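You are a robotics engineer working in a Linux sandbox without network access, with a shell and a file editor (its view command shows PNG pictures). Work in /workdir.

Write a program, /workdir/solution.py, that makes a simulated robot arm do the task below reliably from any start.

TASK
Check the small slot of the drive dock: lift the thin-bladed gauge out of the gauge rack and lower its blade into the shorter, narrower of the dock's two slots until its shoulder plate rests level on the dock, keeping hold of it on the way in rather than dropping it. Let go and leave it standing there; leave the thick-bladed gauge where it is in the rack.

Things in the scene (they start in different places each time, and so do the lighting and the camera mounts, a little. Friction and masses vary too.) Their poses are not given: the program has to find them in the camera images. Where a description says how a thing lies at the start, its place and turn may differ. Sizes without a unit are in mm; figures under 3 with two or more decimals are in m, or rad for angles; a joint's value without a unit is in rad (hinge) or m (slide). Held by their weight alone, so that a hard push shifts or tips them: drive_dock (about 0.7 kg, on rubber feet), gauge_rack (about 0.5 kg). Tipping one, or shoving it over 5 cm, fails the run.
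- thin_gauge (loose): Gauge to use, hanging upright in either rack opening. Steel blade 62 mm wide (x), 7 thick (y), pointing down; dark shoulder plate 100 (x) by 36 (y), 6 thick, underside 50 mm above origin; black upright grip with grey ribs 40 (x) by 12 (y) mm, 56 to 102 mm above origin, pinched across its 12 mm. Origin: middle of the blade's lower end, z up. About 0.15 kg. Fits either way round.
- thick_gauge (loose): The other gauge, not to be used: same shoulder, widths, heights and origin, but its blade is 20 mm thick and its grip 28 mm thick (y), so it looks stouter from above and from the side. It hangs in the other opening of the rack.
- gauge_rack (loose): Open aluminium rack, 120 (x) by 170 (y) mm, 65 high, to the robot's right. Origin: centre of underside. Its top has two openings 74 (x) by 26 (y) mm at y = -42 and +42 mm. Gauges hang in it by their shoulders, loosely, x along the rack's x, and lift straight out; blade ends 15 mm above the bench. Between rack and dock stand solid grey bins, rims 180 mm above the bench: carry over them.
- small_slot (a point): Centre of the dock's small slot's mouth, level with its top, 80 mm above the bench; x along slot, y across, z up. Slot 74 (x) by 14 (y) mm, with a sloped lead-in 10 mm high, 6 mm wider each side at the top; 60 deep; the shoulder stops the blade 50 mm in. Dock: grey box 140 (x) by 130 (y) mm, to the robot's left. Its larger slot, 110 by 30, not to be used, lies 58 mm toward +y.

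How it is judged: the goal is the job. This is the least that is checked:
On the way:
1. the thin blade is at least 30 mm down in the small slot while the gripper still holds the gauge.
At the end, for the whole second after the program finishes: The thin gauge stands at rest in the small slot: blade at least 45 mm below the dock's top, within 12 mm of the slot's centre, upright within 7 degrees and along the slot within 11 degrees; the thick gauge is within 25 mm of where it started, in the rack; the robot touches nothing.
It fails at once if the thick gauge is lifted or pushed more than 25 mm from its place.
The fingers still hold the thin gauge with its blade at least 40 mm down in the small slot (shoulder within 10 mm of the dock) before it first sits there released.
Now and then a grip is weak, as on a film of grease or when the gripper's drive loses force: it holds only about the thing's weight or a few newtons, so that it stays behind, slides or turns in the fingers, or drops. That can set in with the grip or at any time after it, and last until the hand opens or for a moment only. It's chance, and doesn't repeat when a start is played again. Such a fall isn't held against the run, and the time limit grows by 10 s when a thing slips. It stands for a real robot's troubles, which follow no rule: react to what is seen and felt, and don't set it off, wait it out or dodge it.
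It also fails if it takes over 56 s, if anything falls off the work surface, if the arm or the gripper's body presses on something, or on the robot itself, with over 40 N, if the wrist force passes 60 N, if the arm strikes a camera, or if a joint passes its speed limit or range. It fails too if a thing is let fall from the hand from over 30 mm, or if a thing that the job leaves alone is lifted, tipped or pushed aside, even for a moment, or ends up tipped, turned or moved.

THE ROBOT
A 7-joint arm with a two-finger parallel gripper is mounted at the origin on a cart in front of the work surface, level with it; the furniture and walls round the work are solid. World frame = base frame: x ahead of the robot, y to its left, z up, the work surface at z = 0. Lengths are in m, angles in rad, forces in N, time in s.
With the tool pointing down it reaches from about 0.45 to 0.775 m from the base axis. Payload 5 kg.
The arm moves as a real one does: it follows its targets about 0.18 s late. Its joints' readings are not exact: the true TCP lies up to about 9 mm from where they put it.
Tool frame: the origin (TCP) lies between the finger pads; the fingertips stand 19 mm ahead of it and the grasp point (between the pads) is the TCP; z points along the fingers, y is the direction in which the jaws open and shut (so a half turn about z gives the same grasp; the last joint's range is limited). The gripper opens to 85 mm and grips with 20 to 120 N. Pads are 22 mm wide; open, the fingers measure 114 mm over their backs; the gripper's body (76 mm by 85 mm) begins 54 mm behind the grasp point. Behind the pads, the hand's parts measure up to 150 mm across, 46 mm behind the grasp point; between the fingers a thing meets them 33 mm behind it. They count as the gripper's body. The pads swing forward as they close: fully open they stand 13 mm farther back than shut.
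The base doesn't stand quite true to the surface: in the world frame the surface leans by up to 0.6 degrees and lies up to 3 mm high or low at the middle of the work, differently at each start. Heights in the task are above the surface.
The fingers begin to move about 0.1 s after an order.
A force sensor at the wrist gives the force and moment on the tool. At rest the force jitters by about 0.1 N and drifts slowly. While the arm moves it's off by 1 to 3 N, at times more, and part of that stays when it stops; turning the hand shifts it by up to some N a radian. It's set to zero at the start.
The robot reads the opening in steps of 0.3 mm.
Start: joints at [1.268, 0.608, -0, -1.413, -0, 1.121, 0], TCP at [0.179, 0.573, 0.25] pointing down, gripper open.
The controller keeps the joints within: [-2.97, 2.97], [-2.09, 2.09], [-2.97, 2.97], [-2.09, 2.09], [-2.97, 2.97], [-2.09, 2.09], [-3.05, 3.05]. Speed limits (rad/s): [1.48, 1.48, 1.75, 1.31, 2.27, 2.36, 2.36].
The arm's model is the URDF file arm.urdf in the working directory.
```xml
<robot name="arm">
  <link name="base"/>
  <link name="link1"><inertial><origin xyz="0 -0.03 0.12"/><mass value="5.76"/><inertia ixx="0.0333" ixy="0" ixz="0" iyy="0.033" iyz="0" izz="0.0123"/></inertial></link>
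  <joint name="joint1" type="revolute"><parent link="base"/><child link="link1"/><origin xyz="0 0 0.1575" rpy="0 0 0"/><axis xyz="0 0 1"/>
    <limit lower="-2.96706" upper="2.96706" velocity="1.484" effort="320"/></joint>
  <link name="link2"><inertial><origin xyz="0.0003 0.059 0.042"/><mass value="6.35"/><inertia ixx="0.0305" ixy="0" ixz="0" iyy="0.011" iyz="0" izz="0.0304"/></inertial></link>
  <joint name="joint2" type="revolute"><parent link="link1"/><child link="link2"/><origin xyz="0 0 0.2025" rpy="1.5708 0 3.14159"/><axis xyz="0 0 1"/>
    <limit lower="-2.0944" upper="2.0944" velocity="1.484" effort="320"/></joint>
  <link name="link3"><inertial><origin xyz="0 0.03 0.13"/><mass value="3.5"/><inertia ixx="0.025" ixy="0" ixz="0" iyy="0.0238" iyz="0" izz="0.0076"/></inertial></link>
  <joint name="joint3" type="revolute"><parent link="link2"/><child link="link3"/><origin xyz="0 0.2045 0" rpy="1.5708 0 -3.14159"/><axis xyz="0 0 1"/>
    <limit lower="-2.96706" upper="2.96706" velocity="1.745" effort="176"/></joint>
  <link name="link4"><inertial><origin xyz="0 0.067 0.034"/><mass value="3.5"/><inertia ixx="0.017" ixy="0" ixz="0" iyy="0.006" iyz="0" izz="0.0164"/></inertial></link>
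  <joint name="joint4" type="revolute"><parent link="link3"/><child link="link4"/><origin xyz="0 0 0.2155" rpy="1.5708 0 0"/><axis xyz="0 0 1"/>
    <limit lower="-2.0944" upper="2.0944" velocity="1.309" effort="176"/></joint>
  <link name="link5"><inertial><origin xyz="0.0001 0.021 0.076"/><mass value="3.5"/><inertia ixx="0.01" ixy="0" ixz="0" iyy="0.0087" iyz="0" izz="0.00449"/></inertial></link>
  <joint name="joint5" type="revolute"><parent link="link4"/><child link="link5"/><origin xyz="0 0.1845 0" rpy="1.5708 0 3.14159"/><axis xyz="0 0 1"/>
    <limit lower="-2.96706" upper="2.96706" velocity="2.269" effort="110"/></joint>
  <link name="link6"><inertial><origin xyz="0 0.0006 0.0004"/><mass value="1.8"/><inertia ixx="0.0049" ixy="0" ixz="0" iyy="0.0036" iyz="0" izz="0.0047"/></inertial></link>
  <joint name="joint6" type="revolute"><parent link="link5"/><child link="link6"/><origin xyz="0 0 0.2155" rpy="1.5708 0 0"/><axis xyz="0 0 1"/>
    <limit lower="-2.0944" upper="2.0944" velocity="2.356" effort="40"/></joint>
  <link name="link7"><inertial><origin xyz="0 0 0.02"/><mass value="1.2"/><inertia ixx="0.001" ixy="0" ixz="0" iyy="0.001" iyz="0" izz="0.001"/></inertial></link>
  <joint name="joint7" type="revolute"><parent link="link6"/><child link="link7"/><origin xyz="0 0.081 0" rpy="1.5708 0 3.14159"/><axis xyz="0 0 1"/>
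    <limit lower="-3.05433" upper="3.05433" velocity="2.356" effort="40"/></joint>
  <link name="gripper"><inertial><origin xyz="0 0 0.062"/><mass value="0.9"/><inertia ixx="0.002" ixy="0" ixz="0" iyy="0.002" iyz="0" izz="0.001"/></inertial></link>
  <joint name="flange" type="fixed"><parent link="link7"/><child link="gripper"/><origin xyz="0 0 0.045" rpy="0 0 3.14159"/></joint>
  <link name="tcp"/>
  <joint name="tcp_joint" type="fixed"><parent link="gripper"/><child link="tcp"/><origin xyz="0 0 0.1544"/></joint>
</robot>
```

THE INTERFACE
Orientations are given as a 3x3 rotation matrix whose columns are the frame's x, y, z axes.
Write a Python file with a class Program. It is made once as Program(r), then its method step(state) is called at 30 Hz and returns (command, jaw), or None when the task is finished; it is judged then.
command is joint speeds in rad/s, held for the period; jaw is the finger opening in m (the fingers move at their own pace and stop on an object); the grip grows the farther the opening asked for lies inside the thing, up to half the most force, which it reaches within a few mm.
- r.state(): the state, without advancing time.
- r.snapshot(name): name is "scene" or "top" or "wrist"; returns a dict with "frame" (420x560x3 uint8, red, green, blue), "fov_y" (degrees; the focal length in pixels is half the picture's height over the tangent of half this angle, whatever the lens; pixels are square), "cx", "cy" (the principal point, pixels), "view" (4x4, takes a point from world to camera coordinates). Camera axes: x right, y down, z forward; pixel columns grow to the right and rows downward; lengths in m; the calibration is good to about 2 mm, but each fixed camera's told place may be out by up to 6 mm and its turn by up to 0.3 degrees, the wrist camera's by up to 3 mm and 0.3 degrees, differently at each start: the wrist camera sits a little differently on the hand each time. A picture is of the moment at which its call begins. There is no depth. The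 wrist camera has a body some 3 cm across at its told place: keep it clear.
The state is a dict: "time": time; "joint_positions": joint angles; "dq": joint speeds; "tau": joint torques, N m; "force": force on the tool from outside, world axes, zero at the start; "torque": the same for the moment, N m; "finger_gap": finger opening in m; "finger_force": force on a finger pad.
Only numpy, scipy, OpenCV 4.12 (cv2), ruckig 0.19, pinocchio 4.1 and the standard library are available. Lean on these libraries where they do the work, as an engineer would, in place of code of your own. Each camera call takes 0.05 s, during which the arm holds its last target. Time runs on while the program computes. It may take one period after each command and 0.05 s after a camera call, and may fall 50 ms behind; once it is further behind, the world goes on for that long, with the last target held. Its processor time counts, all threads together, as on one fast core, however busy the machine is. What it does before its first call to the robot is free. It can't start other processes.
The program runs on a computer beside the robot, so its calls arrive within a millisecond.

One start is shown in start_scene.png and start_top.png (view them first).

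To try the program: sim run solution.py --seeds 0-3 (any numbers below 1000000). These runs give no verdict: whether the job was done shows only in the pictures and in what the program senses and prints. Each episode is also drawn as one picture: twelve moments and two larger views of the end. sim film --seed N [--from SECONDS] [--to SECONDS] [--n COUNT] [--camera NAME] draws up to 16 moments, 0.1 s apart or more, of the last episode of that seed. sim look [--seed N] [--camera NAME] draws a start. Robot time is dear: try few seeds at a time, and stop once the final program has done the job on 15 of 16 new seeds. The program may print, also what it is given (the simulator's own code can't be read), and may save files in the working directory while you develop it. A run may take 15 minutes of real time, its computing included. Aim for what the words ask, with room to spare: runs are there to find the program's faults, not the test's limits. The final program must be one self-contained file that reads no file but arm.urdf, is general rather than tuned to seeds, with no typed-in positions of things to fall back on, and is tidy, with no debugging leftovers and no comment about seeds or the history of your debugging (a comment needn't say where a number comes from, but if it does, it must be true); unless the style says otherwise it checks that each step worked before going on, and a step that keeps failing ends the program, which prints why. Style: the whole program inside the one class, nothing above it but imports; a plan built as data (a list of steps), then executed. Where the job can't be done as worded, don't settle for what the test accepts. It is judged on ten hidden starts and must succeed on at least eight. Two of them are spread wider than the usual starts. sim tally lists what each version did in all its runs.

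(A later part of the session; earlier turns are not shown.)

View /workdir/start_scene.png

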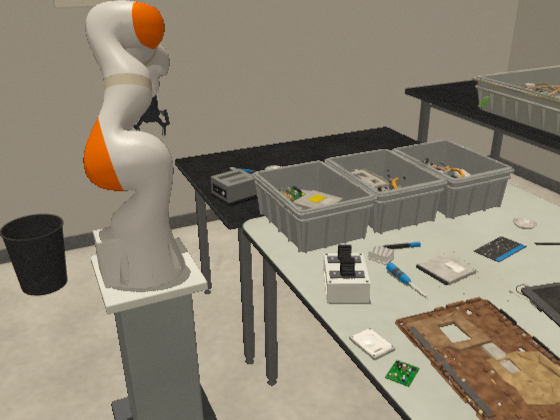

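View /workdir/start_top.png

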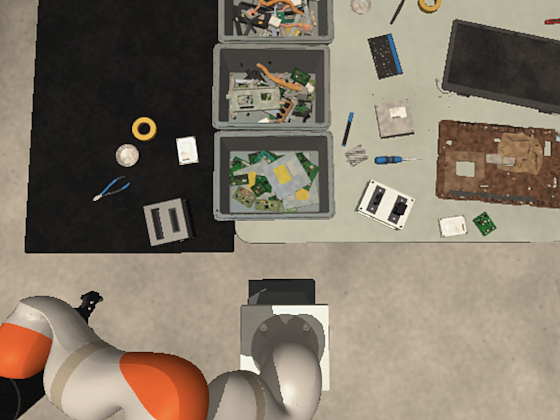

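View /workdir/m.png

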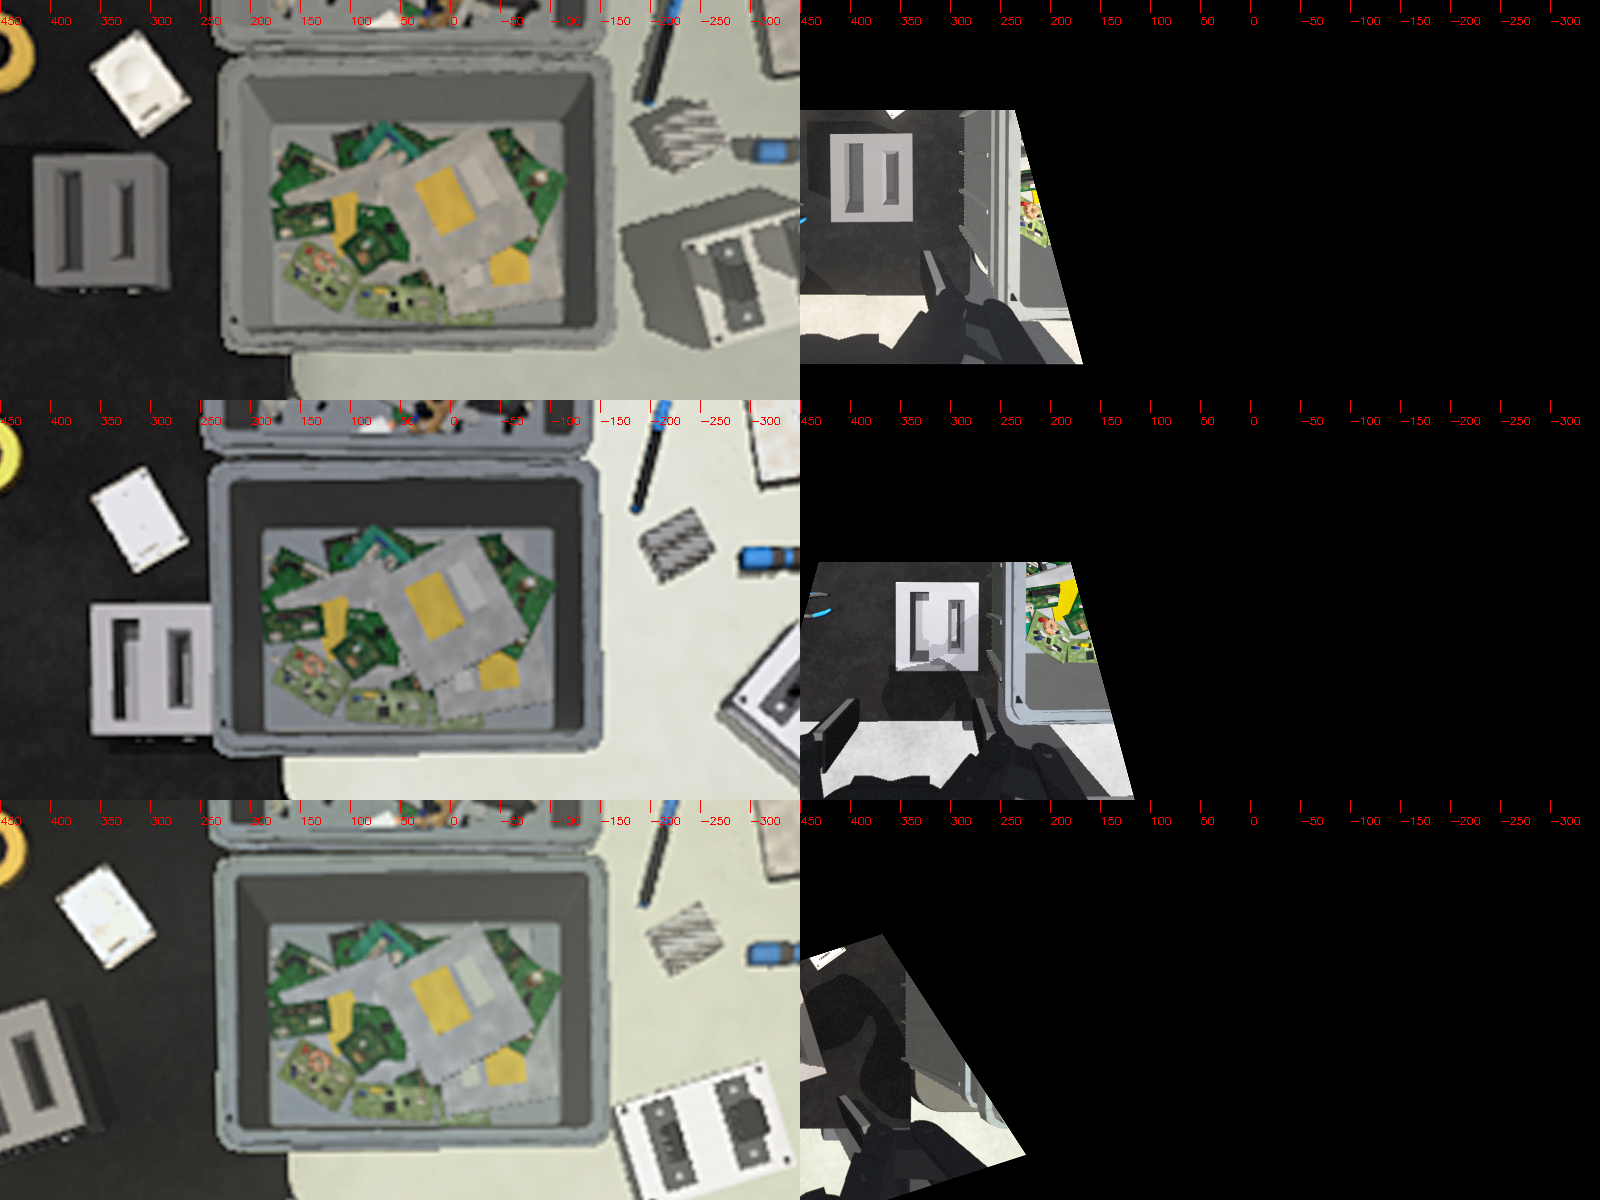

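```bash
cd /workdir; cat > solution.py <<'E'
import cv2
import numpy as np
import pinocchio as pin
import ruckig
from scipy.ndimage import map_coordinates
from scipy.optimize import least_squares


class Program:
    """Moves the thin gauge from its rack into the dock's small slot.

    A pose is (x, y, z, yaw, pitch, roll). The hand's frame is the tool frame turned over, so
    that z points up. A gauge's frame lies in the middle of its shoulder plate's upper face;
    the frames of dock, rack and bin lie in the middle of their tops.
    """

    DT = 1 / 30
    X, Y, Z, YAW, PITCH, ROLL = range(6)
    FLIP = np.diag([1.0, -1.0, -1.0, 1.0])
    MOVING_JOINTS = [0, 1, 3, 4, 5, 6]

    # Shapes of the things, m
    DOCK_SIZE, DOCK_TOP, SLOT_Y = (0.140, 0.130), 0.080, -0.030
    RACK_SIZE, RACK_TOP, OPENING_Y = (0.120, 0.170), 0.065, 0.042
    BIN_SIZE, BIN_INSIDE, BIN_TOP = (0.295, 0.392), (0.258, 0.352), 0.180
    PLATE_SIZE, PLATE, BLADE, GRIP_TOP = (0.100, 0.036), 0.006, 0.050, 0.046
    THIN_GRIP, THICK_GRIP = 0.012, 0.028
    SCREW_X, SCREW_RADIUS, RACK_SCREW = 0.036, 0.004, (0.052, 0.077)

    LOOK_HEIGHT = 0.235
    JAW_WIDE, JAW_READY, JAW_SHUT = 0.085, 0.032, 0.0

    def __init__(self, r):
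        cv2.setNumThreads(1)
        self.model = pin.buildModelFromUrdf("arm.urdf")
        self.data = self.model.createData()
        self.tcp = self.model.getFrameId("tcp")
        self.robot = r
        self.state = r.state()
        self.joints = np.array(self.state["joint_positions"], float)
        self.target = self.pose(self.hand_frame(self.joints))
        self.jaw = self.JAW_WIDE
        self.carrying = False
        plan = [
            ("survey", self.survey, "survey"),
            ("measure dock", self.measure_dock, "measure dock"),
            ("measure gauges", self.measure_gauges, "measure gauges"),
            ("grasp", self.grasp, None),
            ("lift", self.lift, None),
            ("carry", self.carry, None),
            ("align", self.align, None),
            ("insert", self.insert, None),
            ("release", self.release, None),
            ("confirm", self.confirm, None),
        ]
        self.run = self.execute(plan)

    def step(self, state):
        self.state = state
        speeds = next(self.run, None)
        return None if speeds is None else (speeds, self.jaw)

    def execute(self, plan):
        for name, action, _ in plan:
            print(name, round(self.state["time"], 2))
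            yield from action()

    def survey(self):
        shot = self.look("top")
        dock = [(0, 0.16, 0.15, 0), (0, *self.DOCK_SIZE, 1),
                (self.SLOT_Y, 0.086, 0.026, 0.3), (self.SLOT_Y + 0.058, 0.110, 0.030, 0.3)]
        rack = [(0, *self.RACK_SIZE, 1)]
        for y in (-self.OPENING_Y, self.OPENING_Y):
            rack += [(y, *self.PLATE_SIZE, 0.3), (y, 0.040, 0.024, 0)]
        rim = [(0, *self.BIN_SIZE, 1), (0, *self.BIN_INSIDE, 0), (0, 0.235, 0.320, np.nan)]
        s1, self.dock = self.match(shot, dock, self.DOCK_TOP, (0.0, 0.8), np.arange(-180, 180, 6))
        s2, self.rack = self.match(shot, rack, self.RACK_TOP, (-0.8, 0.0), np.arange(-90, 90, 6))
        s3, self.bin = self.match(shot, rim, self.BIN_TOP, (self.rack[1], self.dock[1]), np.arange(-6, 7, 2))
        print(s1, self.dock, s2, self.rack, s3, self.bin)
        yield from self.wait(self.DT)

    def measure_dock(self):
        yield from self.hover(self.dock)
        shot = self.look("wrist")
        edges = self.rectangle(*self.DOCK_SIZE, bright=True)
        pose, share = self.fit(shot, edges, self.search(shot, edges, self.dock, 0.03, 0.09), [0, 1, 2, 3])
        print(pose, share)
        room = self.shifted(self.dock, y=self.SLOT_Y)[1] - self.bin[1] - self.BIN_SIZE[1] / 2
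        print("room", room)
        self.dock = pose
        self.slot = self.shifted(pose, y=self.SLOT_Y)

    def measure_gauges(self):
        self.jaw = self.JAW_READY
        yield from self.hover(self.rack)
        shot = self.look("wrist")
        sx, sy = self.RACK_SCREW
        screws = np.vstack([self.circle(x, y, 0.0045, bright=False) for x in (-sx, sx) for y in (-sy, sy)])
        plate = self.rectangle(*self.PLATE_SIZE, bright=False)
        plates = [plate + [0, y, self.PLATE, 0, 0, 0] for y in (-self.OPENING_Y, self.OPENING_Y)]
        rack = self.search(shot, np.vstack([screws, *plates]), self.rack, 0.03, 0.09)
        rack = self.search(shot, screws, rack, 0.008, 0.06, 0.012)
        rack, share = self.fit(shot, screws, rack, [0, 1, 2, 3])
        print(rack, share)
        dots = np.vstack([self.circle(x, 0, self.SCREW_RADIUS, bright=True, count=24) for x in (-self.SCREW_X, self.SCREW_X)])
        found = []
        for y in (-self.OPENING_Y, self.OPENING_Y):
            g = self.search(shot, np.vstack([plate, dots]), self.shifted(rack, y=y, z=self.PLATE), 0.01, 0.15)
            g, share = self.fit(shot, np.vstack([plate, dots]), g, [0, 1, 3])
            found.append((self.slimness(shot, g), g))
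            print(found[-1], share, self.fit(shot, dots, g, [0, 1, 2, 3]))
        self.gauge = max(found, key=lambda f: f[0])[1]

    def grasp(self):
        hand = self.shifted(self.gauge, z=0.032)
        yield from self.move(self.shifted(hand, z=0.045))
        yield from self.settle()
        self.look("wrist")
        touched = yield from self.move(hand, speed=0.06, touch=8)
        yield from self.settle()
        self.look("wrist")
        self.jaw = self.JAW_SHUT
        yield from self.wait(0.5)
        print(touched, self.state["finger_gap"], self.state["finger_force"])
        self.held = np.array([0, 0, -0.032, 0, 0, 0])
        self.look("wrist")

    def lift(self):
        yield from self.move(self.shifted(self.target, z=0.015))
        yield from self.settle()
        self.look("wrist")
        up = self.target.copy()
        up[2] = 0.305
        yield from self.move(up)
        self.look("wrist")

    def carry(self):
        up = self.slot.copy()
        up[2] = 0.305
        yield from self.move(up)
        self.look("wrist")

    def align(self):
        yield from self.move(self.shifted(self.slot, z=0.088 + 0.015))
        yield from self.settle()
        self.look("wrist")

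    def insert(self):
        t = yield from self.move(self.shifted(self.slot, z=0.038 + 0.006), speed=0.03, touch=6)
        print(t)
        if not t:
            t = yield from self.move(self.shifted(self.slot, z=0.038 - 0.006), speed=0.008, touch=6)
        yield from self.settle()
        print(t, self.target - self.slot)
        self.look("wrist")

    def release(self):
        self.jaw = self.JAW_READY
        yield from self.wait(0.5)
        yield from self.move(self.shifted(self.target, z=0.1))

    def confirm(self):
        yield from self.hover(self.dock)
        self.look("wrist")

    # ---- Vision

    def look(self, camera):
        """Takes a picture; returns its grey levels, their logarithm and the projection matrix."""
        shot = self.robot.snapshot(camera)
        grey = cv2.cvtColor(shot["frame"].astype(np.float32), cv2.COLOR_RGB2GRAY)
        focal = len(grey) / 2 / np.tan(np.radians(shot["fov_y"]) / 2)
        lens = np.array([[focal, 0, shot["cx"]], [0, focal, shot["cy"]], [0, 0, 1]])
        return {"grey": grey, "log": np.log(cv2.GaussianBlur(grey, (0, 0), 0.7) + 8),
                "projection": lens @ np.asarray(shot["view"])[:3]}

    @staticmethod
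    def match(shot, patches, height, y_range, degrees):
        """Finds a flat pattern of (y, length, width, shade) patches; returns its score and pose."""
        cell, x_range = 0.004, (0.2, 0.96)
        plane = np.array([[cell, 0, x_range[0]], [0, cell, y_range[0]], [0, 0, height], [0, 0, 1]])
        size = (int(np.ptp(x_range) / cell), int(np.ptp(y_range) / cell))
        flat = cv2.warpPerspective(shot["grey"], shot["projection"] @ plane, size,
                                   flags=cv2.WARP_INVERSE_MAP | cv2.INTER_LINEAR)
        half = int(np.hypot(*patches[0][1:3]) / 2 / cell) + 1
        side = 2 * half + 1
        x, y = np.meshgrid(*[(np.arange(2 * side) - side + 0.5) * cell / 2] * 2)
        found = []
        for yaw in np.radians(degrees):
            u, v = np.cos(yaw) * x + np.sin(yaw) * y, np.cos(yaw) * y - np.sin(yaw) * x
            pattern = np.full(x.shape, np.nan, np.float32)
            for offset, length, width, shade in patches:
                pattern[(abs(u) < length / 2) & (abs(v - offset) < width / 2)] = shade
            pattern = pattern.reshape(side, 2, side, 2).mean((1, 3))
            mask = np.isfinite(pattern).astype(np.float32)
            pattern = np.nan_to_num(pattern - np.nanmean(pattern))
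            product, total, squares = (cv2.matchTemplate(a, b, cv2.TM_CCORR)
                                       for a, b in ((flat, pattern), (flat, mask), (flat ** 2, mask)))
            spread = np.maximum(squares - total ** 2 / mask.sum(), 0) + 25 * mask.sum()
            _, score, _, at = cv2.minMaxLoc(product / np.sqrt(spread) / np.linalg.norm(pattern))
            found.append((score, np.r_[plane[:3] @ [at[0] + half, at[1] + half, 1], yaw, 0, 0]))
        return max(found, key=lambda f: f[0])

    @staticmethod
    def rectangle(length, width, bright):
        """Edge points of a rectangle as rows of (point, tangent), the brighter side to the left."""
        rows = []
        for side in (-1, 1):
            turn = side if bright else -side
            rows += [(x, side * width / 2, 0, -turn, 0, 0)
                     for x in np.linspace(-1, 1, round(length / 0.005)) * (length / 2 - 0.004)]
            rows += [(side * length / 2, y, 0, 0, turn, 0)
                     for y in np.linspace(-1, 1, round(width / 0.005)) * (width / 2 - 0.004)]
        return np.array(rows)

    @staticmethod
    def circle(x, y, radius, bright, count=16):
        """Edge points of a disc, in the same form as those of a rectangle."""
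        turn = 1 if bright else -1
        return np.array([(x + radius * np.cos(a), y + radius * np.sin(a), 0, -turn * np.sin(a), turn * np.cos(a), 0)
                         for a in np.linspace(0, 2 * np.pi, count, endpoint=False)])

    def project(self, shot, pose, points):
        matrix = shot["projection"] @ self.frame(pose)
        rays = points @ matrix[:, :3].T + matrix[:, 3]
        return rays[..., :2] / rays[..., 2:]

    def project_edges(self, shot, pose, edges):
        """The edge points' pixels, and unit normals toward their brighter side."""
        pixels = self.project(shot, pose, edges[:, :3])
        along = self.project(shot, pose, edges[:, :3] + 1e-4 * edges[:, 3:]) - pixels
        return pixels, along[:, ::-1] * [1, -1] / np.linalg.norm(along, axis=1, keepdims=True)

    @staticmethod
    def sample(shot, pixels):
        return map_coordinates(shot["log"], [pixels[..., 1], pixels[..., 0]], order=1, mode="nearest")

    def search(self, shot, edges, guess, reach, turn, rise=0.0):
        """The pose on a grid round the guess at which most edges show."""
        def grid(limit, pitch):
            return np.arange(-round(limit / pitch), round(limit / pitch) + 1) * pitch
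        shifts = np.stack(np.meshgrid(grid(reach, 0.002), grid(reach, 0.002), grid(rise, 0.004)), -1).reshape(-1, 3)
        found = []
        for yaw in grid(turn, 0.03):
            pose = self.shifted(guess, yaw=yaw)
            across = 2 * self.project_edges(shot, pose, edges)[1]
            pixels = self.project(shot, pose, edges[:, :3] + shifts[:, None])
            contrast = self.sample(shot, pixels + across) - self.sample(shot, pixels - across)
            scores = np.clip(contrast, -0.25, 0.25).mean(1)
            found.append((scores.max(), self.shifted(pose, *shifts[scores.argmax()])))
        return max(found, key=lambda f: f[0])[1]

    def fit(self, shot, edges, guess, free):
        """Refines the free parts of a pose; returns it and the share of the edges that it explains."""
        pose, rows = guess.copy(), np.arange(len(edges))

        def misfit(values):
            pose[free] = values
            return ((self.project(shot, pose, edges[:, :3]) - seen) * normals).sum(1)[valid]

        for reach in (4, 2.5, 2):
            pixels, normals = self.project_edges(shot, pose, edges)
            offsets = np.arange(-reach, reach + 0.01, 0.125)
            lines, across = pixels[:, None] + offsets[:, None] * normals[:, None], 0.75 * normals[:, None]
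            light, dark = self.sample(shot, lines + across), self.sample(shot, lines - across)
            best = (np.exp(light) - np.exp(dark)).argmax(1)
            seen, valid = lines[rows, best], ((light - dark)[rows, best] > 0.06) & (abs(offsets[best]) < reach)
            if valid.sum() < 2 * len(free):
                return guess, 0.0
            errors = misfit(least_squares(misfit, pose[free], loss="cauchy", f_scale=0.5, x_scale="jac", max_nfev=15).x)
        return pose, (abs(errors) < 1).sum() / len(edges)

    def slimness(self, shot, gauge):
        """How much the top of a thick grip would differ in shade between its middle and its rim."""
        def shades(y):
            points = np.array([(x, y, self.GRIP_TOP) for x in np.linspace(-0.014, 0.014, 15)])
            return self.sample(shot, self.project(shot, gauge, points))
        middle = np.median([shades(y) for y in (-0.002, 0, 0.002)])
        return max(np.median([abs(shades(side * y) - middle) for y in (0.009, 0.010, 0.011)]) for side in (-1, 1))

    # ---- Geometry

    @staticmethod
    def frame(pose):
        return pin.SE3(pin.rpy.rpyToMatrix(pose[5], pose[4], pose[3]), np.array(pose[:3], float)).homogeneous

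    @staticmethod
    def pose(frame):
        return np.r_[frame[:3, 3], pin.rpy.matrixToRpy(frame[:3, :3].copy())[::-1]]

    def shifted(self, pose, x=0.0, y=0.0, z=0.0, yaw=0.0, pitch=0.0, roll=0.0):
        """The pose moved along and about its own axes."""
        return self.pose(self.frame(pose) @ self.frame([x, y, z, yaw, pitch, roll]))

    def relative(self, pose, base):
        return self.pose(np.linalg.inv(self.frame(base)) @ self.frame(pose))

    def hand_frame(self, joints):
        pin.framesForwardKinematics(self.model, self.data, np.asarray(joints, float))
        return self.data.oMf[self.tcp].homogeneous @ self.FLIP

    def hand(self):
        return self.pose(self.hand_frame(self.state["joint_positions"]))

    # ---- Motion

    def track(self, pose):
        """Steers the joint targets to the pose, in one period unless that would be too fast."""
        goal, joints = self.frame(pose), self.joints.copy()
        for _ in range(3):
            now = self.hand_frame(joints)
            error = np.r_[goal[:3, 3] - now[:3, 3], pin.log3(goal[:3, :3] @ now[:3, :3].T)]
            jacobian = pin.computeFrameJacobian(self.model, self.data, joints, self.tcp,
                                                pin.LOCAL_WORLD_ALIGNED)[:, self.MOVING_JOINTS]
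            joints[self.MOVING_JOINTS] += np.linalg.solve(jacobian.T @ jacobian + 1e-5 * np.eye(6), jacobian.T @ error)
        joints = np.clip(joints, self.model.lowerPositionLimit + 0.02, self.model.upperPositionLimit - 0.02)
        speeds = (joints - self.joints) / self.DT
        periods = max(1, int(np.ceil(max(abs(speeds) / (0.85 * self.model.velocityLimit)))))
        self.target = np.array(pose)
        for _ in range(periods):
            self.joints += speeds / periods * self.DT
            yield speeds / periods

    def move(self, goal, speed=0.45, touch=None):
        """Moves the hand in a straight line. Stops and returns True if it feels more than `touch` N."""
        order = ruckig.InputParameter(6)
        order.current_position, order.target_position = list(self.target), list(goal)
        order.max_velocity = [speed] * 3 + [1.0] * 3
        order.max_acceleration = [1.0] * 3 + [3.0] * 3
        order.max_jerk = [6.0] * 3 + [20.0] * 3
        order.synchronization = ruckig.Synchronization.Phase
        path = ruckig.Trajectory(6)
        ruckig.Ruckig(6).calculate(order, path)
        for time in np.arange(self.DT, path.duration + self.DT, self.DT):
            yield from self.track(path.at_time(min(time, path.duration))[0])
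            if touch and np.linalg.norm(self.state["force"] - self.rest_force) > touch:
                yield from self.track(self.hand())
                return True
        return False

    def wait(self, seconds):
        for _ in range(round(seconds / self.DT)):
            yield np.zeros(7)

    def settle(self):
        """Waits for the arm to catch up with its target, and notes the wrist force at rest."""
        for _ in range(20):
            yield np.zeros(7)
            if max(abs(self.state["joint_positions"] - self.joints)) < 6e-4:
                break
        self.rest_force = np.array(self.state["force"])

    def hover(self, pose):
        """Brings the wrist camera to rest over a thing."""
        goal = self.shifted(pose, x=-0.025)
        goal[2] = self.LOOK_HEIGHT
        yield from self.move(goal)
        yield from self.settle()
E
cat > wrap.py <<'E'


import pickle, time as _t
_Base = Program
class Program(_Base):
    def __init__(s, r):
        np.set_printoptions(precision=4, suppress=True, linewidth=200, legacy='1.25')
        s._shots = []; s._log = []; s._id = _t.time()
        class R:
            def state(_): return r.state()
            def snapshot(_, n):
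                c = r.snapshot(n); s._shots.append(dict(c, name=n, st=s.state)); return c
        super().__init__(R())
    def step(s, st):
        o = None
        try:
            o = super().step(st)
            s._log.append((st, s.target.copy(), s.hand(), s.jaw))
        finally:
            if o is None:
                n = f'd/r_{s._id:.3f}.pkl'; print(n)
                pickle.dump(dict(shots=s._shots, log=s._log, v={k: v for k, v in vars(s).items() if isinstance(v, np.ndarray)}), open(n, 'wb'))
        return o
E
cat solution.py wrap.py > dev.py; sim run dev.py --seeds 0-1
cat > show.py <<'E'
import cv2,numpy as np,pickle,glob,sys
o=pickle.load(open(sys.argv[1] if len(sys.argv)>1 else sorted(glob.glob('d/r_*'))[-1],'rb'))
im=[cv2.putText((255*(c['frame'][...,::-1]/255)**.7).astype('uint8'),'%.1f'%c['st']['time'],(5,20),0,.7,(0,0,255),2) for c in o['shots']]
while len(im)%3: im.append(im[0]*0)
cv2.imwrite('m.png',np.vstack([np.hstack(im[i:i+3]) for i in range(0,len(im),3)]))
E
python3 show.py
```

View /workdir/m.png

```text
seed 0: ran (20.52 s, 0.23 s of it while the program computed)
  peaks (forces smoothed over 0.04 s; joint_speed as a share of its limit): {'wrist_N': 16.33, 'joint_speed': 0.65}
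  printed:
    survey 0.0
    0.9175696969032288 [ 0.472   0.376   0.08   -0.3142  0.      0.    ] 0.8870985507965088 [ 0.496  -0.336   0.065   0.4189  0.      0.    ] 0.8101162910461426 [0.604 0.036 0.18  0.    0.    0.   ]
    measure dock 0.17
    [ 0.4749  0.3765  0.0889 -0.3462  0.      0.    ] 0.9814814814814815
    room 0.11546830451114543
    measure gauges 2.61
    [ 0.4941 -0.3425  0.071   0.4182 -0.      0.    ] 1.0
    (0.19952965, array([ 0.5113, -0.3806,  0.077 ,  0.4177, -0.    ,  0.    ])) 0.8137254901960784 (array([ 0.5113, -0.3807,  0.0777,  0.4161, -0.    ,  0.    ]), 0.8125)
    (1.820632, array([ 0.4791, -0.3036,  0.077 ,  0.421 , -0.    ,  0.    ])) 0.9019607843137255 (array([ 0.4786, -0.3031,  0.0768,  0.4198, -0.    ,  0.    ]), 1.0)
    grasp 5.26
    False 0.011285 59.514092803001404
    lift 8.41
    carry 10.28
    align 12.39
    insert 13.68
    False
    True [ 0.     -0.      0.0379 -0.      0.     -0.0001]
    release 16.89
    confirm 18.27
    d/r_1799217005.083.pkl
seed 1: ran (20.53 s, 0.23 s of it while the program computed)
  peaks (forces smoothed over 0.04 s; joint_speed as a share of its limit): {'wrist_N': 12.68, 'joint_speed': 0.71}
  printed:
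    survey 0.0
    0.8832888603210449 [0.528  0.464  0.08   0.3142 0.     0.    ] 0.8879072070121765 [ 0.508  -0.416   0.065  -0.4189  0.      0.    ] 0.8334203362464905 [0.596 0.044 0.18  0.    0.    0.   ]
    measure dock 0.19
    [ 0.537   0.463   0.0836  0.307  -0.      0.    ] 1.0
    room 0.19546830451114544
    measure gauges 1.96
    [ 0.5157 -0.4261  0.0707 -0.401   0.      0.    ] 1.0
    (0.7237084, array([ 0.4998, -0.4646,  0.0767, -0.3999,  0.    ,  0.    ])) 0.9509803921568627 (array([ 0.4997, -0.4649,  0.0775, -0.399 ,  0.    ,  0.    ]), 1.0)
    (0.05771017, array([ 0.5311, -0.3872,  0.0767, -0.3964,  0.    ,  0.    ])) 0.9019607843137255 (array([ 0.5312, -0.3868,  0.0766, -0.3988,  0.    ,  0.    ]), 1.0)
    grasp 4.91
    False 0.011285 59.96942460536957
    lift 7.98
    carry 9.85
    align 12.53
    insert 13.78
    False
    True [ 0.     -0.0001  0.0385 -0.0001  0.0001 -0.0002]
    release 16.93
    confirm 18.32
    d/r_1799217005.078.pkl
seed 0 drawn, picture: /workdir/pics/film_6_0.png
seed 1 drawn, picture: /workdir/pics/film_6_1.png
2 run
```

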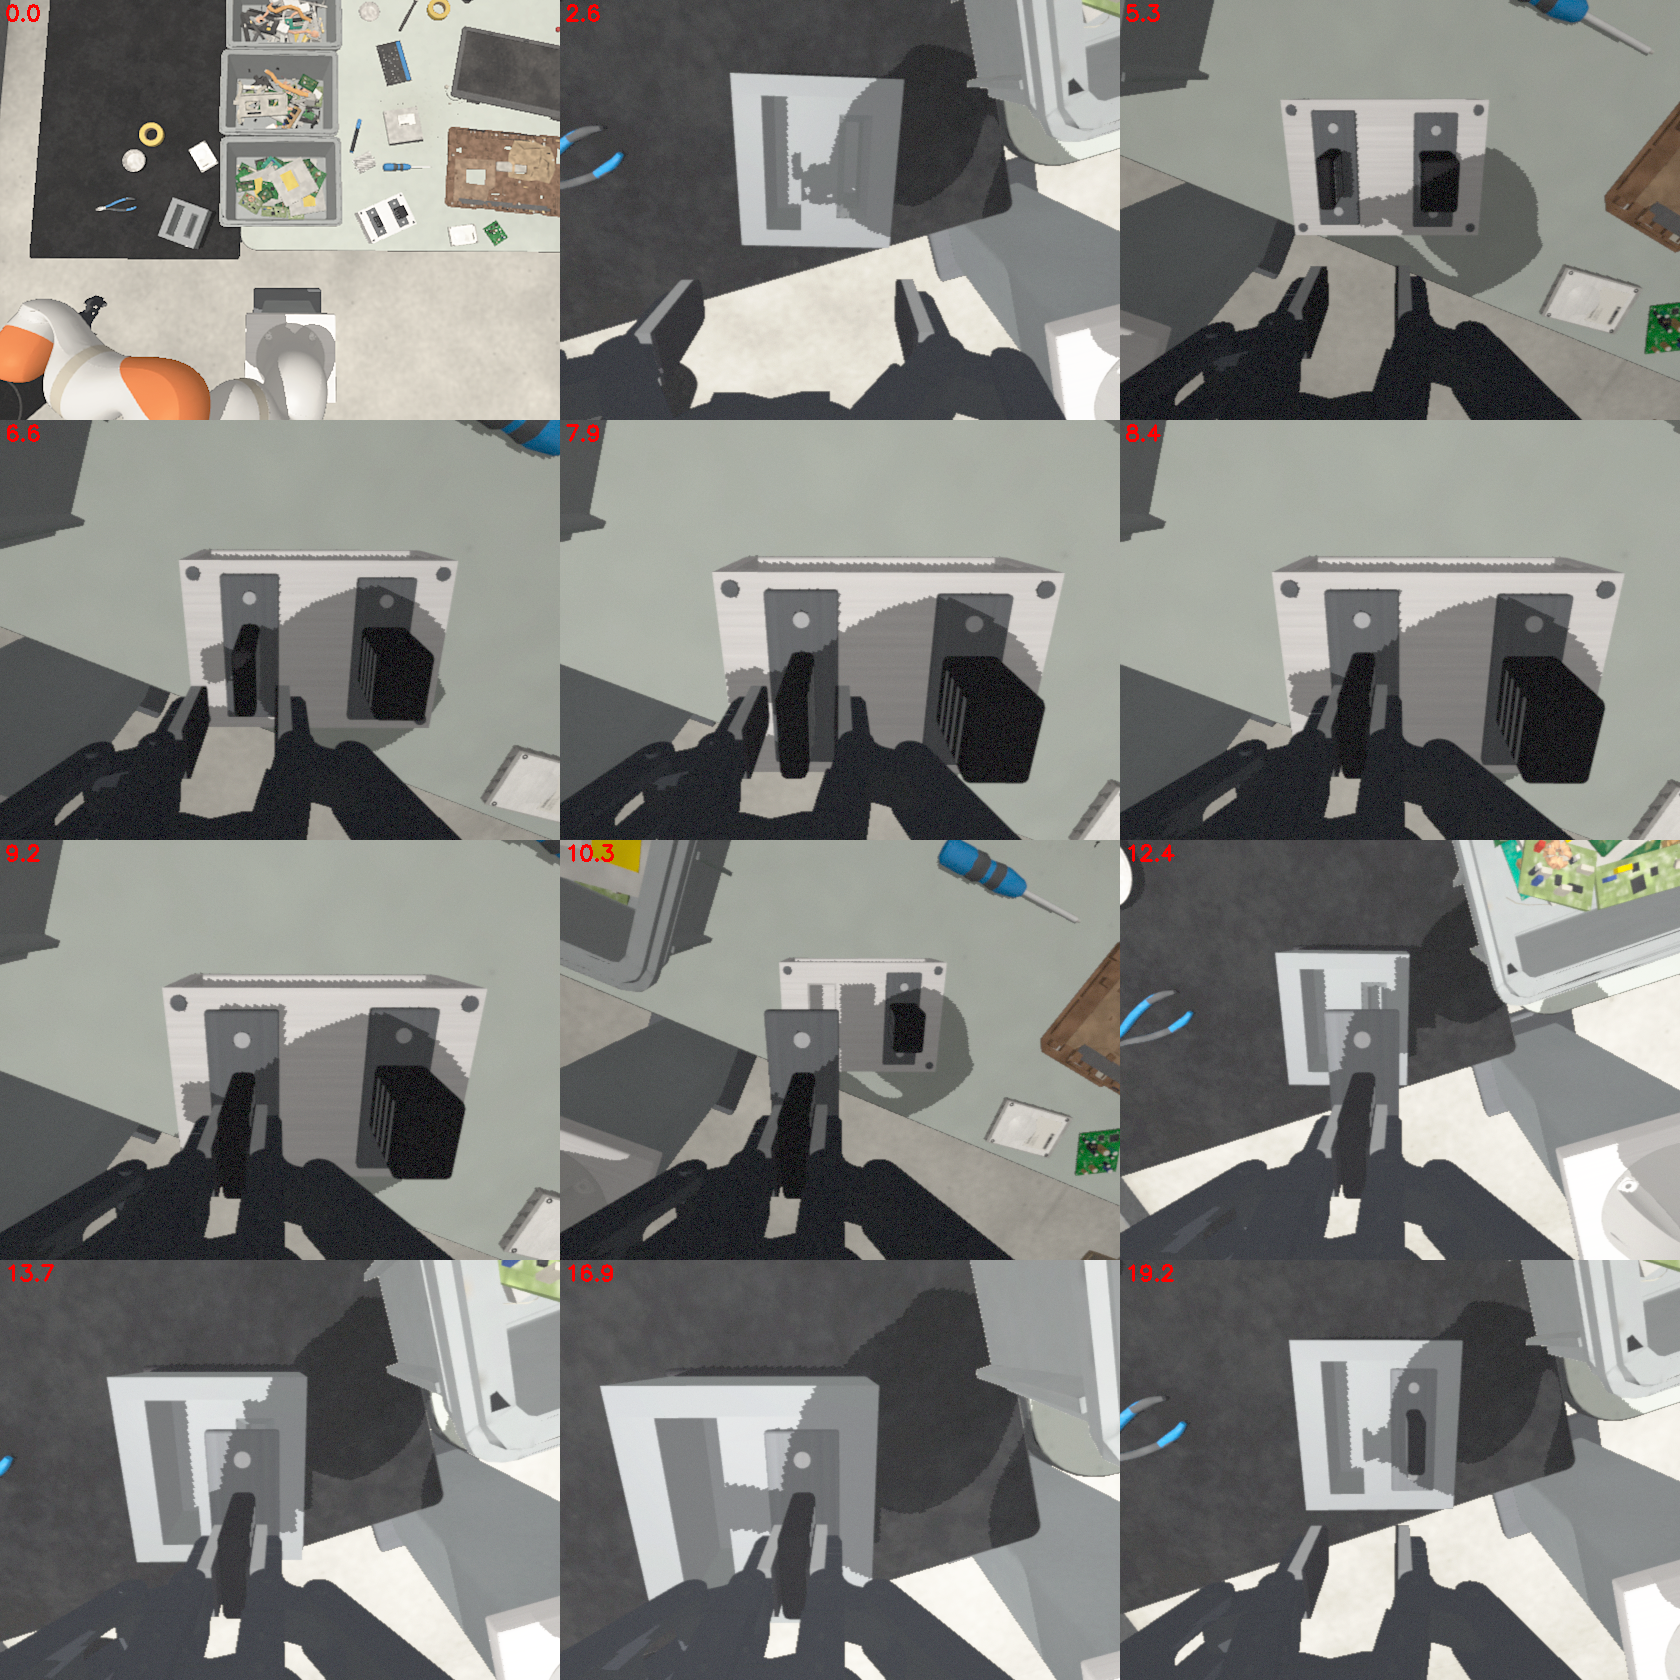

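```bash
cd /workdir; cat > off.py <<'E'
import numpy as np,pickle,glob,cv2,time,sys
from solution import Program
np.set_printoptions(precision=4,suppress=True,linewidth=200,legacy='1.25')
class R:
    def state(s): return s.c['st']
    def snapshot(s,n): return s.c
def at(c):
    r=R();r.c=c;p=Program(r);return p,p.look('x')
E
cat > t4.py <<'E'
from off import *
ims=[]
for f in sorted(glob.glob('d/r_*')):
    o=pickle.load(open(f,'rb'));row=[]
    for c in o['shots'][4:11]:
        p,s=at(c);s['projection']=s['projection']@p.frame(p.hand())
        pl=np.vstack([p.rectangle(.1,.036,b) for b in(0,1)]);pl=pl[pl[:,0]>0.005]
        gr=np.array([(.02,y,0,0,-1,0) for y in np.linspace(-.003,.003,6)])
        dot=p.circle(.036,0,.004,True,24)
        E=np.vstack([pl,gr,dot]);g=p.search(s,np.vstack([gr,dot]),np.array([0,0,-.032,0,0,0]),.006,0)
        a=p.fit(s,E,g,[0,1,2]);print(round(c['st']['time'],1),a,p.fit(s,E,g,[0,1,2,4]),p.fit(s,dot,g,[0,1]))
        im=cv2.resize((255*(c['frame'][150:380,170:310,::-1]/255)**.5).astype('uint8'),None,fx=3,fy=3,interpolation=cv2.INTER_CUBIC)
        for u in p.project(s,a[0],np.vstack([E,p.rectangle(.04,.012,0)+[0,0,.046,0,0,0]])[:,:3]): cv2.circle(im,tuple(np.round((u-[170,150])*3+1).astype(int).tolist()),1,(0,0,255),-1)
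        row.append(im)
    ims.append(np.hstack(row[2:6]))
    for st,t,h,j in o['log']:
        if 7.4<st['time']<8.8 or 16<st['time']<17.3: print(round(st['time'],2),t[2].round(4),h[2].round(4),st['force'].round(1),round(st['finger_gap'],4),round(st['finger_force'],1)) if f==sorted(glob.glob('d/r_*'))[0] else 0
cv2.imwrite('m.png',np.vstack(ims))
E
python3 t4.py
```

View /workdir/m.png

```text
7.4 (array([-0.001 , -0.0003, -0.0322,  0.    , -0.    ,  0.    ]), 0.5875) (array([-0.0011, -0.0003, -0.0299,  0.    ,  0.0795,  0.    ]), 0.625) (array([-0.0009, -0.0001, -0.032 ,  0.    , -0.    ,  0.    ]), 1.0)
8.0 (array([-0.0008,  0.0029, -0.0313,  0.    , -0.    ,  0.    ]), 0.5875) (array([-0.0011,  0.0029, -0.0299,  0.    ,  0.0783,  0.    ]), 0.625) (array([-0.0009,  0.0031, -0.032 ,  0.    , -0.    ,  0.    ]), 1.0)
8.7 (array([-0.0005,  0.0027, -0.0303,  0.    , -0.    ,  0.    ]), 0.575) (array([-0.001 ,  0.0028, -0.0301,  0.    ,  0.0623,  0.    ]), 0.6125) (array([-0.0009,  0.0031, -0.032 ,  0.    , -0.    ,  0.    ]), 1.0)
9.8 (array([-0.0004,  0.0028, -0.0301,  0.    , -0.    ,  0.    ]), 0.575) (array([-0.0015,  0.0037, -0.0291,  0.    ,  0.1975,  0.    ]), 0.55) (array([-0.0009,  0.0031, -0.032 ,  0.    , -0.    ,  0.    ]), 1.0)
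12.5 (array([-0.    ,  0.0028, -0.0293,  0.    , -0.    ,  0.    ]), 0.55) (array([-0.0003,  0.0029, -0.028 ,  0.    ,  0.0725,  0.    ]), 0.5375) (array([-0.0008,  0.0032, -0.032 ,  0.    , -0.    ,  0.    ]), 0.9583333333333334)
13.8 (array([-0.0003,  0.0027, -0.0303,  0.    , -0.    ,  0.    ]), 0.55) (array([-0.0007,  0.0029, -0.0285,  0.    ,  0.0955,  0.    ]), 0.5875) (array([-0.0008,  0.0031, -0.032 ,  0.    , -0.    ,  0.    ]), 1.0)
16.9 (array([-0.0009,  0.0029, -0.032 ,  0.    , -0.    ,  0.    ]), 0.575) (array([-0.0009,  0.0029, -0.0286,  0.    ,  0.1056,  0.    ]), 0.6125) (array([-0.0008,  0.0031, -0.032 ,  0.    , -0.    ,  0.    ]), 1.0)
7.43 0.1087 0.109 [-0.4  0.2  0.3] 0.032 0.0
7.52 0.1087 0.1088 [-0.8  0.2  0.3] 0.032 0.0
7.55 0.1087 0.1088 [-0.7  0.1  0.2] 0.032 0.0
7.58 0.1087 0.1087 [-0.7  0.1  0.3] 0.032 0.0
7.62 0.1087 0.1087 [-0.8  0.3 -0. ] 0.0284 0.0
7.65 0.1087 0.1087 [-0.6  0.1  0.1] 0.0238 0.0
7.68 0.1087 0.1087 [-0.6  0.   0.2] 0.0186 0.0
7.72 0.1087 0.1087 [-0.4  0.1  0.3] 0.0137 0.0
7.75 0.1087 0.1089 [ 1.4 -1.3  3.6] 0.0113 59.2
7.78 0.1087 0.1089 [-0.5 -0.   4.4] 0.0113 59.8
7.82 0.1087 0.1089 [-0.6  0.3  5.1] 0.0113 60.0
7.85 0.1087 0.1089 [-0.6  0.4  4.7] 0.0113 60.0
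7.88 0.1087 0.1089 [-0.6  0.3  4.7] 0.0113 60.0
7.92 0.1087 0.1089 [-0.7  0.3  4.6] 0.0113 60.0
7.95 0.1087 0.1089 [-0.6  0.3  4.6] 0.0113 60.0
7.98 0.1087 0.1089 [-0.6  0.2  4.7] 0.0113 60.0
8.07 0.109 0.1089 [-0.5  0.5  4.7] 0.0113 60.0
8.1 0.1097 0.1089 [-0.6  0.3  4.8] 0.0113 60.0
8.13 0.111 0.1089 [-0.5  0.3  4. ] 0.0113 59.9
8.17 0.1129 0.1089 [-0.2 -0.2  1.3] 0.0113 59.6
8.2 0.1151 0.109 [-0.4  0.5 -1.9] 0.0113 59.1
8.23 0.1174 0.1093 [-0.6  0.6 -2.3] 0.0113 59.1
8.27 0.1196 0.11 [-0.9  0.2 -2.2] 0.0113 59.1
8.3 0.1215 0.111 [-1.   0.6 -1.5] 0.0113 59.1
8.33 0.1227 0.1124 [-0.7 -0.  -1.9] 0.0113 59.1
8.37 0.1234 0.114 [-0.9  0.2 -1.2] 0.0113 59.1
8.4 0.1236 0.1157 [-0.   0.2 -1.1] 0.0113 59.1
8.43 0.1237 0.1174 [-0.3  0.5 -1.3] 0.0113 59.1
8.47 0.1237 0.119 [-0.3  0.2 -1.4] 0.0113 59.1
8.5 0.1237 0.1202 [-0.2  0.2 -1. ] 0.0113 59.1
8.53 0.1237 0.1212 [-0.8  0.3 -1. ] 0.0113 59.1
8.57 0.1237 0.1219 [-0.6  0.3 -1.3] 0.0113 59.1
8.6 0.1237 0.1224 [-0.7  0.7 -1.4] 0.0113 59.1
8.63 0.1237 0.1228 [-0.7  0.5 -1.1] 0.0113 59.1
8.67 0.1237 0.123 [-0.8  0.4 -1.4] 0.0113 59.1
8.7 0.1237 0.1232 [-0.6  0.3 -1.5] 0.0113 59.1
8.73 0.1237 0.1234 [-0.4  0.2 -1.6] 0.0113 59.1
16.03 0.1271 0.1289 [-0.6 -0.9 -1.4] 0.0113 59.0
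16.07 0.1269 0.1285 [-0.5 -0.9 -1.6] 0.0113 59.0
16.1 0.1266 0.1282 [-0.3 -1.1 -1.1] 0.0113 59.0
16.13 0.1263 0.1279 [-0.5 -0.9 -1.2] 0.0113 59.0
16.17 0.1261 0.1276 [-0.1 -0.6 -0.9] 0.0113 59.0
16.2 0.1258 0.1274 [-0.5 -0.8 -1. ] 0.0113 59.0
16.23 0.1255 0.1271 [-0.2 -0.7 -1.1] 0.0113 59.0
16.27 0.1253 0.1268 [-0.2 -0.5 -1.1] 0.0113 59.0
16.3 0.125 0.1265 [-0.1 -0.5 -1.1] 0.0113 59.0
16.33 0.1247 0.1263 [ 0.  -0.8 -0.9] 0.0113 59.0
16.37 0.1245 0.126 [-0.2 -1.  -1.1] 0.0113 59.0
16.4 0.1242 0.1258 [ 0.  -0.9 -1.1] 0.0113 59.0
16.43 0.1239 0.1255 [-0.  -0.9 -0.9] 0.0113 59.0
16.47 0.1237 0.1252 [-0.  -0.9 -1.2] 0.0113 59.0
16.5 0.1234 0.125 [-0.1 -1.  -1.2] 0.0113 59.0
16.53 0.1231 0.1247 [-0.2 -0.7 -1.3] 0.0113 59.0
16.57 0.1229 0.1244 [-0.3 -0.9 -1.2] 0.0113 59.0
16.6 0.1226 0.1242 [-0.1 -0.9 -1.2] 0.0113 59.0
16.63 0.1223 0.1239 [ 0.1 -0.8 -1.2] 0.0113 59.0
16.67 0.1221 0.1236 [-0.1 -1.  -1. ] 0.0113 59.0
16.7 0.1218 0.1234 [-0.2 -0.8 -1. ] 0.0113 59.0
16.73 0.1215 0.1231 [-0.  -0.8 -0.9] 0.0113 59.0
16.77 0.1213 0.1229 [-0.1 -1.  -1. ] 0.0113 59.0
16.8 0.121 0.1226 [-0.1 -1.  -1.1] 0.0113 59.0
16.83 0.1207 0.1223 [ 0.  -0.9 -1.5] 0.0113 59.0
16.87 0.1221 0.1221 [-0.8 -2.7  7.5] 0.0113 60.4
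16.9 0.1221 0.122 [-2.1 -3.7 12. ] 0.0113 61.1
16.93 0.1221 0.1219 [-2.7 -4.1 14.3] 0.0113 61.5
17.02 0.1221 0.1221 [-1.6 -2.5  6.9] 0.0113 60.4
17.05 0.1221 0.1221 [-1.2 -2.1  5.3] 0.0113 60.0
17.08 0.1221 0.1221 [-0.9 -1.8  4.1] 0.0113 59.8
17.12 0.1221 0.1221 [-0.4  0.2  0.1] 0.0146 0.0
17.15 0.1221 0.1221 [-0.3  0.3  0.2] 0.0195 0.0
17.18 0.1221 0.122 [-0.6  0.3  0.3] 0.0244 0.0
17.22 0.1221 0.1221 [-0.5  0.2  0.3] 0.0296 0.0
17.25 0.1221 0.1221 [-0.3  0.2  0.2] 0.0317 0.0
17.28 0.1221 0.1221 [-0.2  0.2  0.3] 0.032 0.0
7.9 (array([-0.0006,  0.0008, -0.0329,  0.    , -0.    ,  0.    ]), 0.6125) (array([-0.001 ,  0.0009, -0.0328,  0.    ,  0.0435,  0.    ]), 0.625) (array([-0.0002,  0.0008, -0.032 ,  0.    , -0.    ,  0.    ]), 1.0)
8.4 (array([-0.0007,  0.0003, -0.0335,  0.    , -0.    ,  0.    ]), 0.5875) (array([-0.0007,  0.0003, -0.0304,  0.    ,  0.0862,  0.    ]), 0.6125) (array([-0.0003,  0.0003, -0.032 ,  0.    , -0.    ,  0.    ]), 1.0)
9.2 (array([-0.0006,  0.0003, -0.0332,  0.    , -0.    ,  0.    ]), 0.6125) (array([-0.0004,  0.0004, -0.0288,  0.    ,  0.1162,  0.    ]), 0.625) (array([-0.0003,  0.0003, -0.032 ,  0.    , -0.    ,  0.    ]), 1.0)
10.3 (array([-0.0008,  0.0005, -0.0339,  0.    , -0.    ,  0.    ]), 0.6) (array([-0.0006,  0.0006, -0.0289,  0.    ,  0.1457,  0.    ]), 0.6375) (array([-0.0002,  0.0004, -0.032 ,  0.    , -0.    ,  0.    ]), 1.0)
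12.4 (array([-0.0009,  0.0003, -0.0345,  0.    , -0.    ,  0.    ]), 0.55) (array([ 0.0008,  0.0003, -0.0244,  0.    ,  0.2355,  0.    ]), 0.5) (array([-0.0001,  0.0003, -0.032 ,  0.    , -0.    ,  0.    ]), 1.0)
13.7 (array([-0.0006,  0.0002, -0.0331,  0.    , -0.    ,  0.    ]), 0.5625) (array([ 0.0006,  0.0002, -0.0254,  0.    ,  0.1703,  0.    ]), 0.525) (array([-0.0001,  0.0003, -0.032 ,  0.    , -0.    ,  0.    ]), 1.0)
16.9 (array([-0.0005,  0.0003, -0.0326,  0.    , -0.    ,  0.    ]), 0.5625) (array([ 0.0004,  0.0002, -0.0259,  0.    ,  0.1686,  0.    ]), 0.5625) (array([-0.0002,  0.0003, -0.032 ,  0.    , -0.    ,  0.    ]), 1.0)
```

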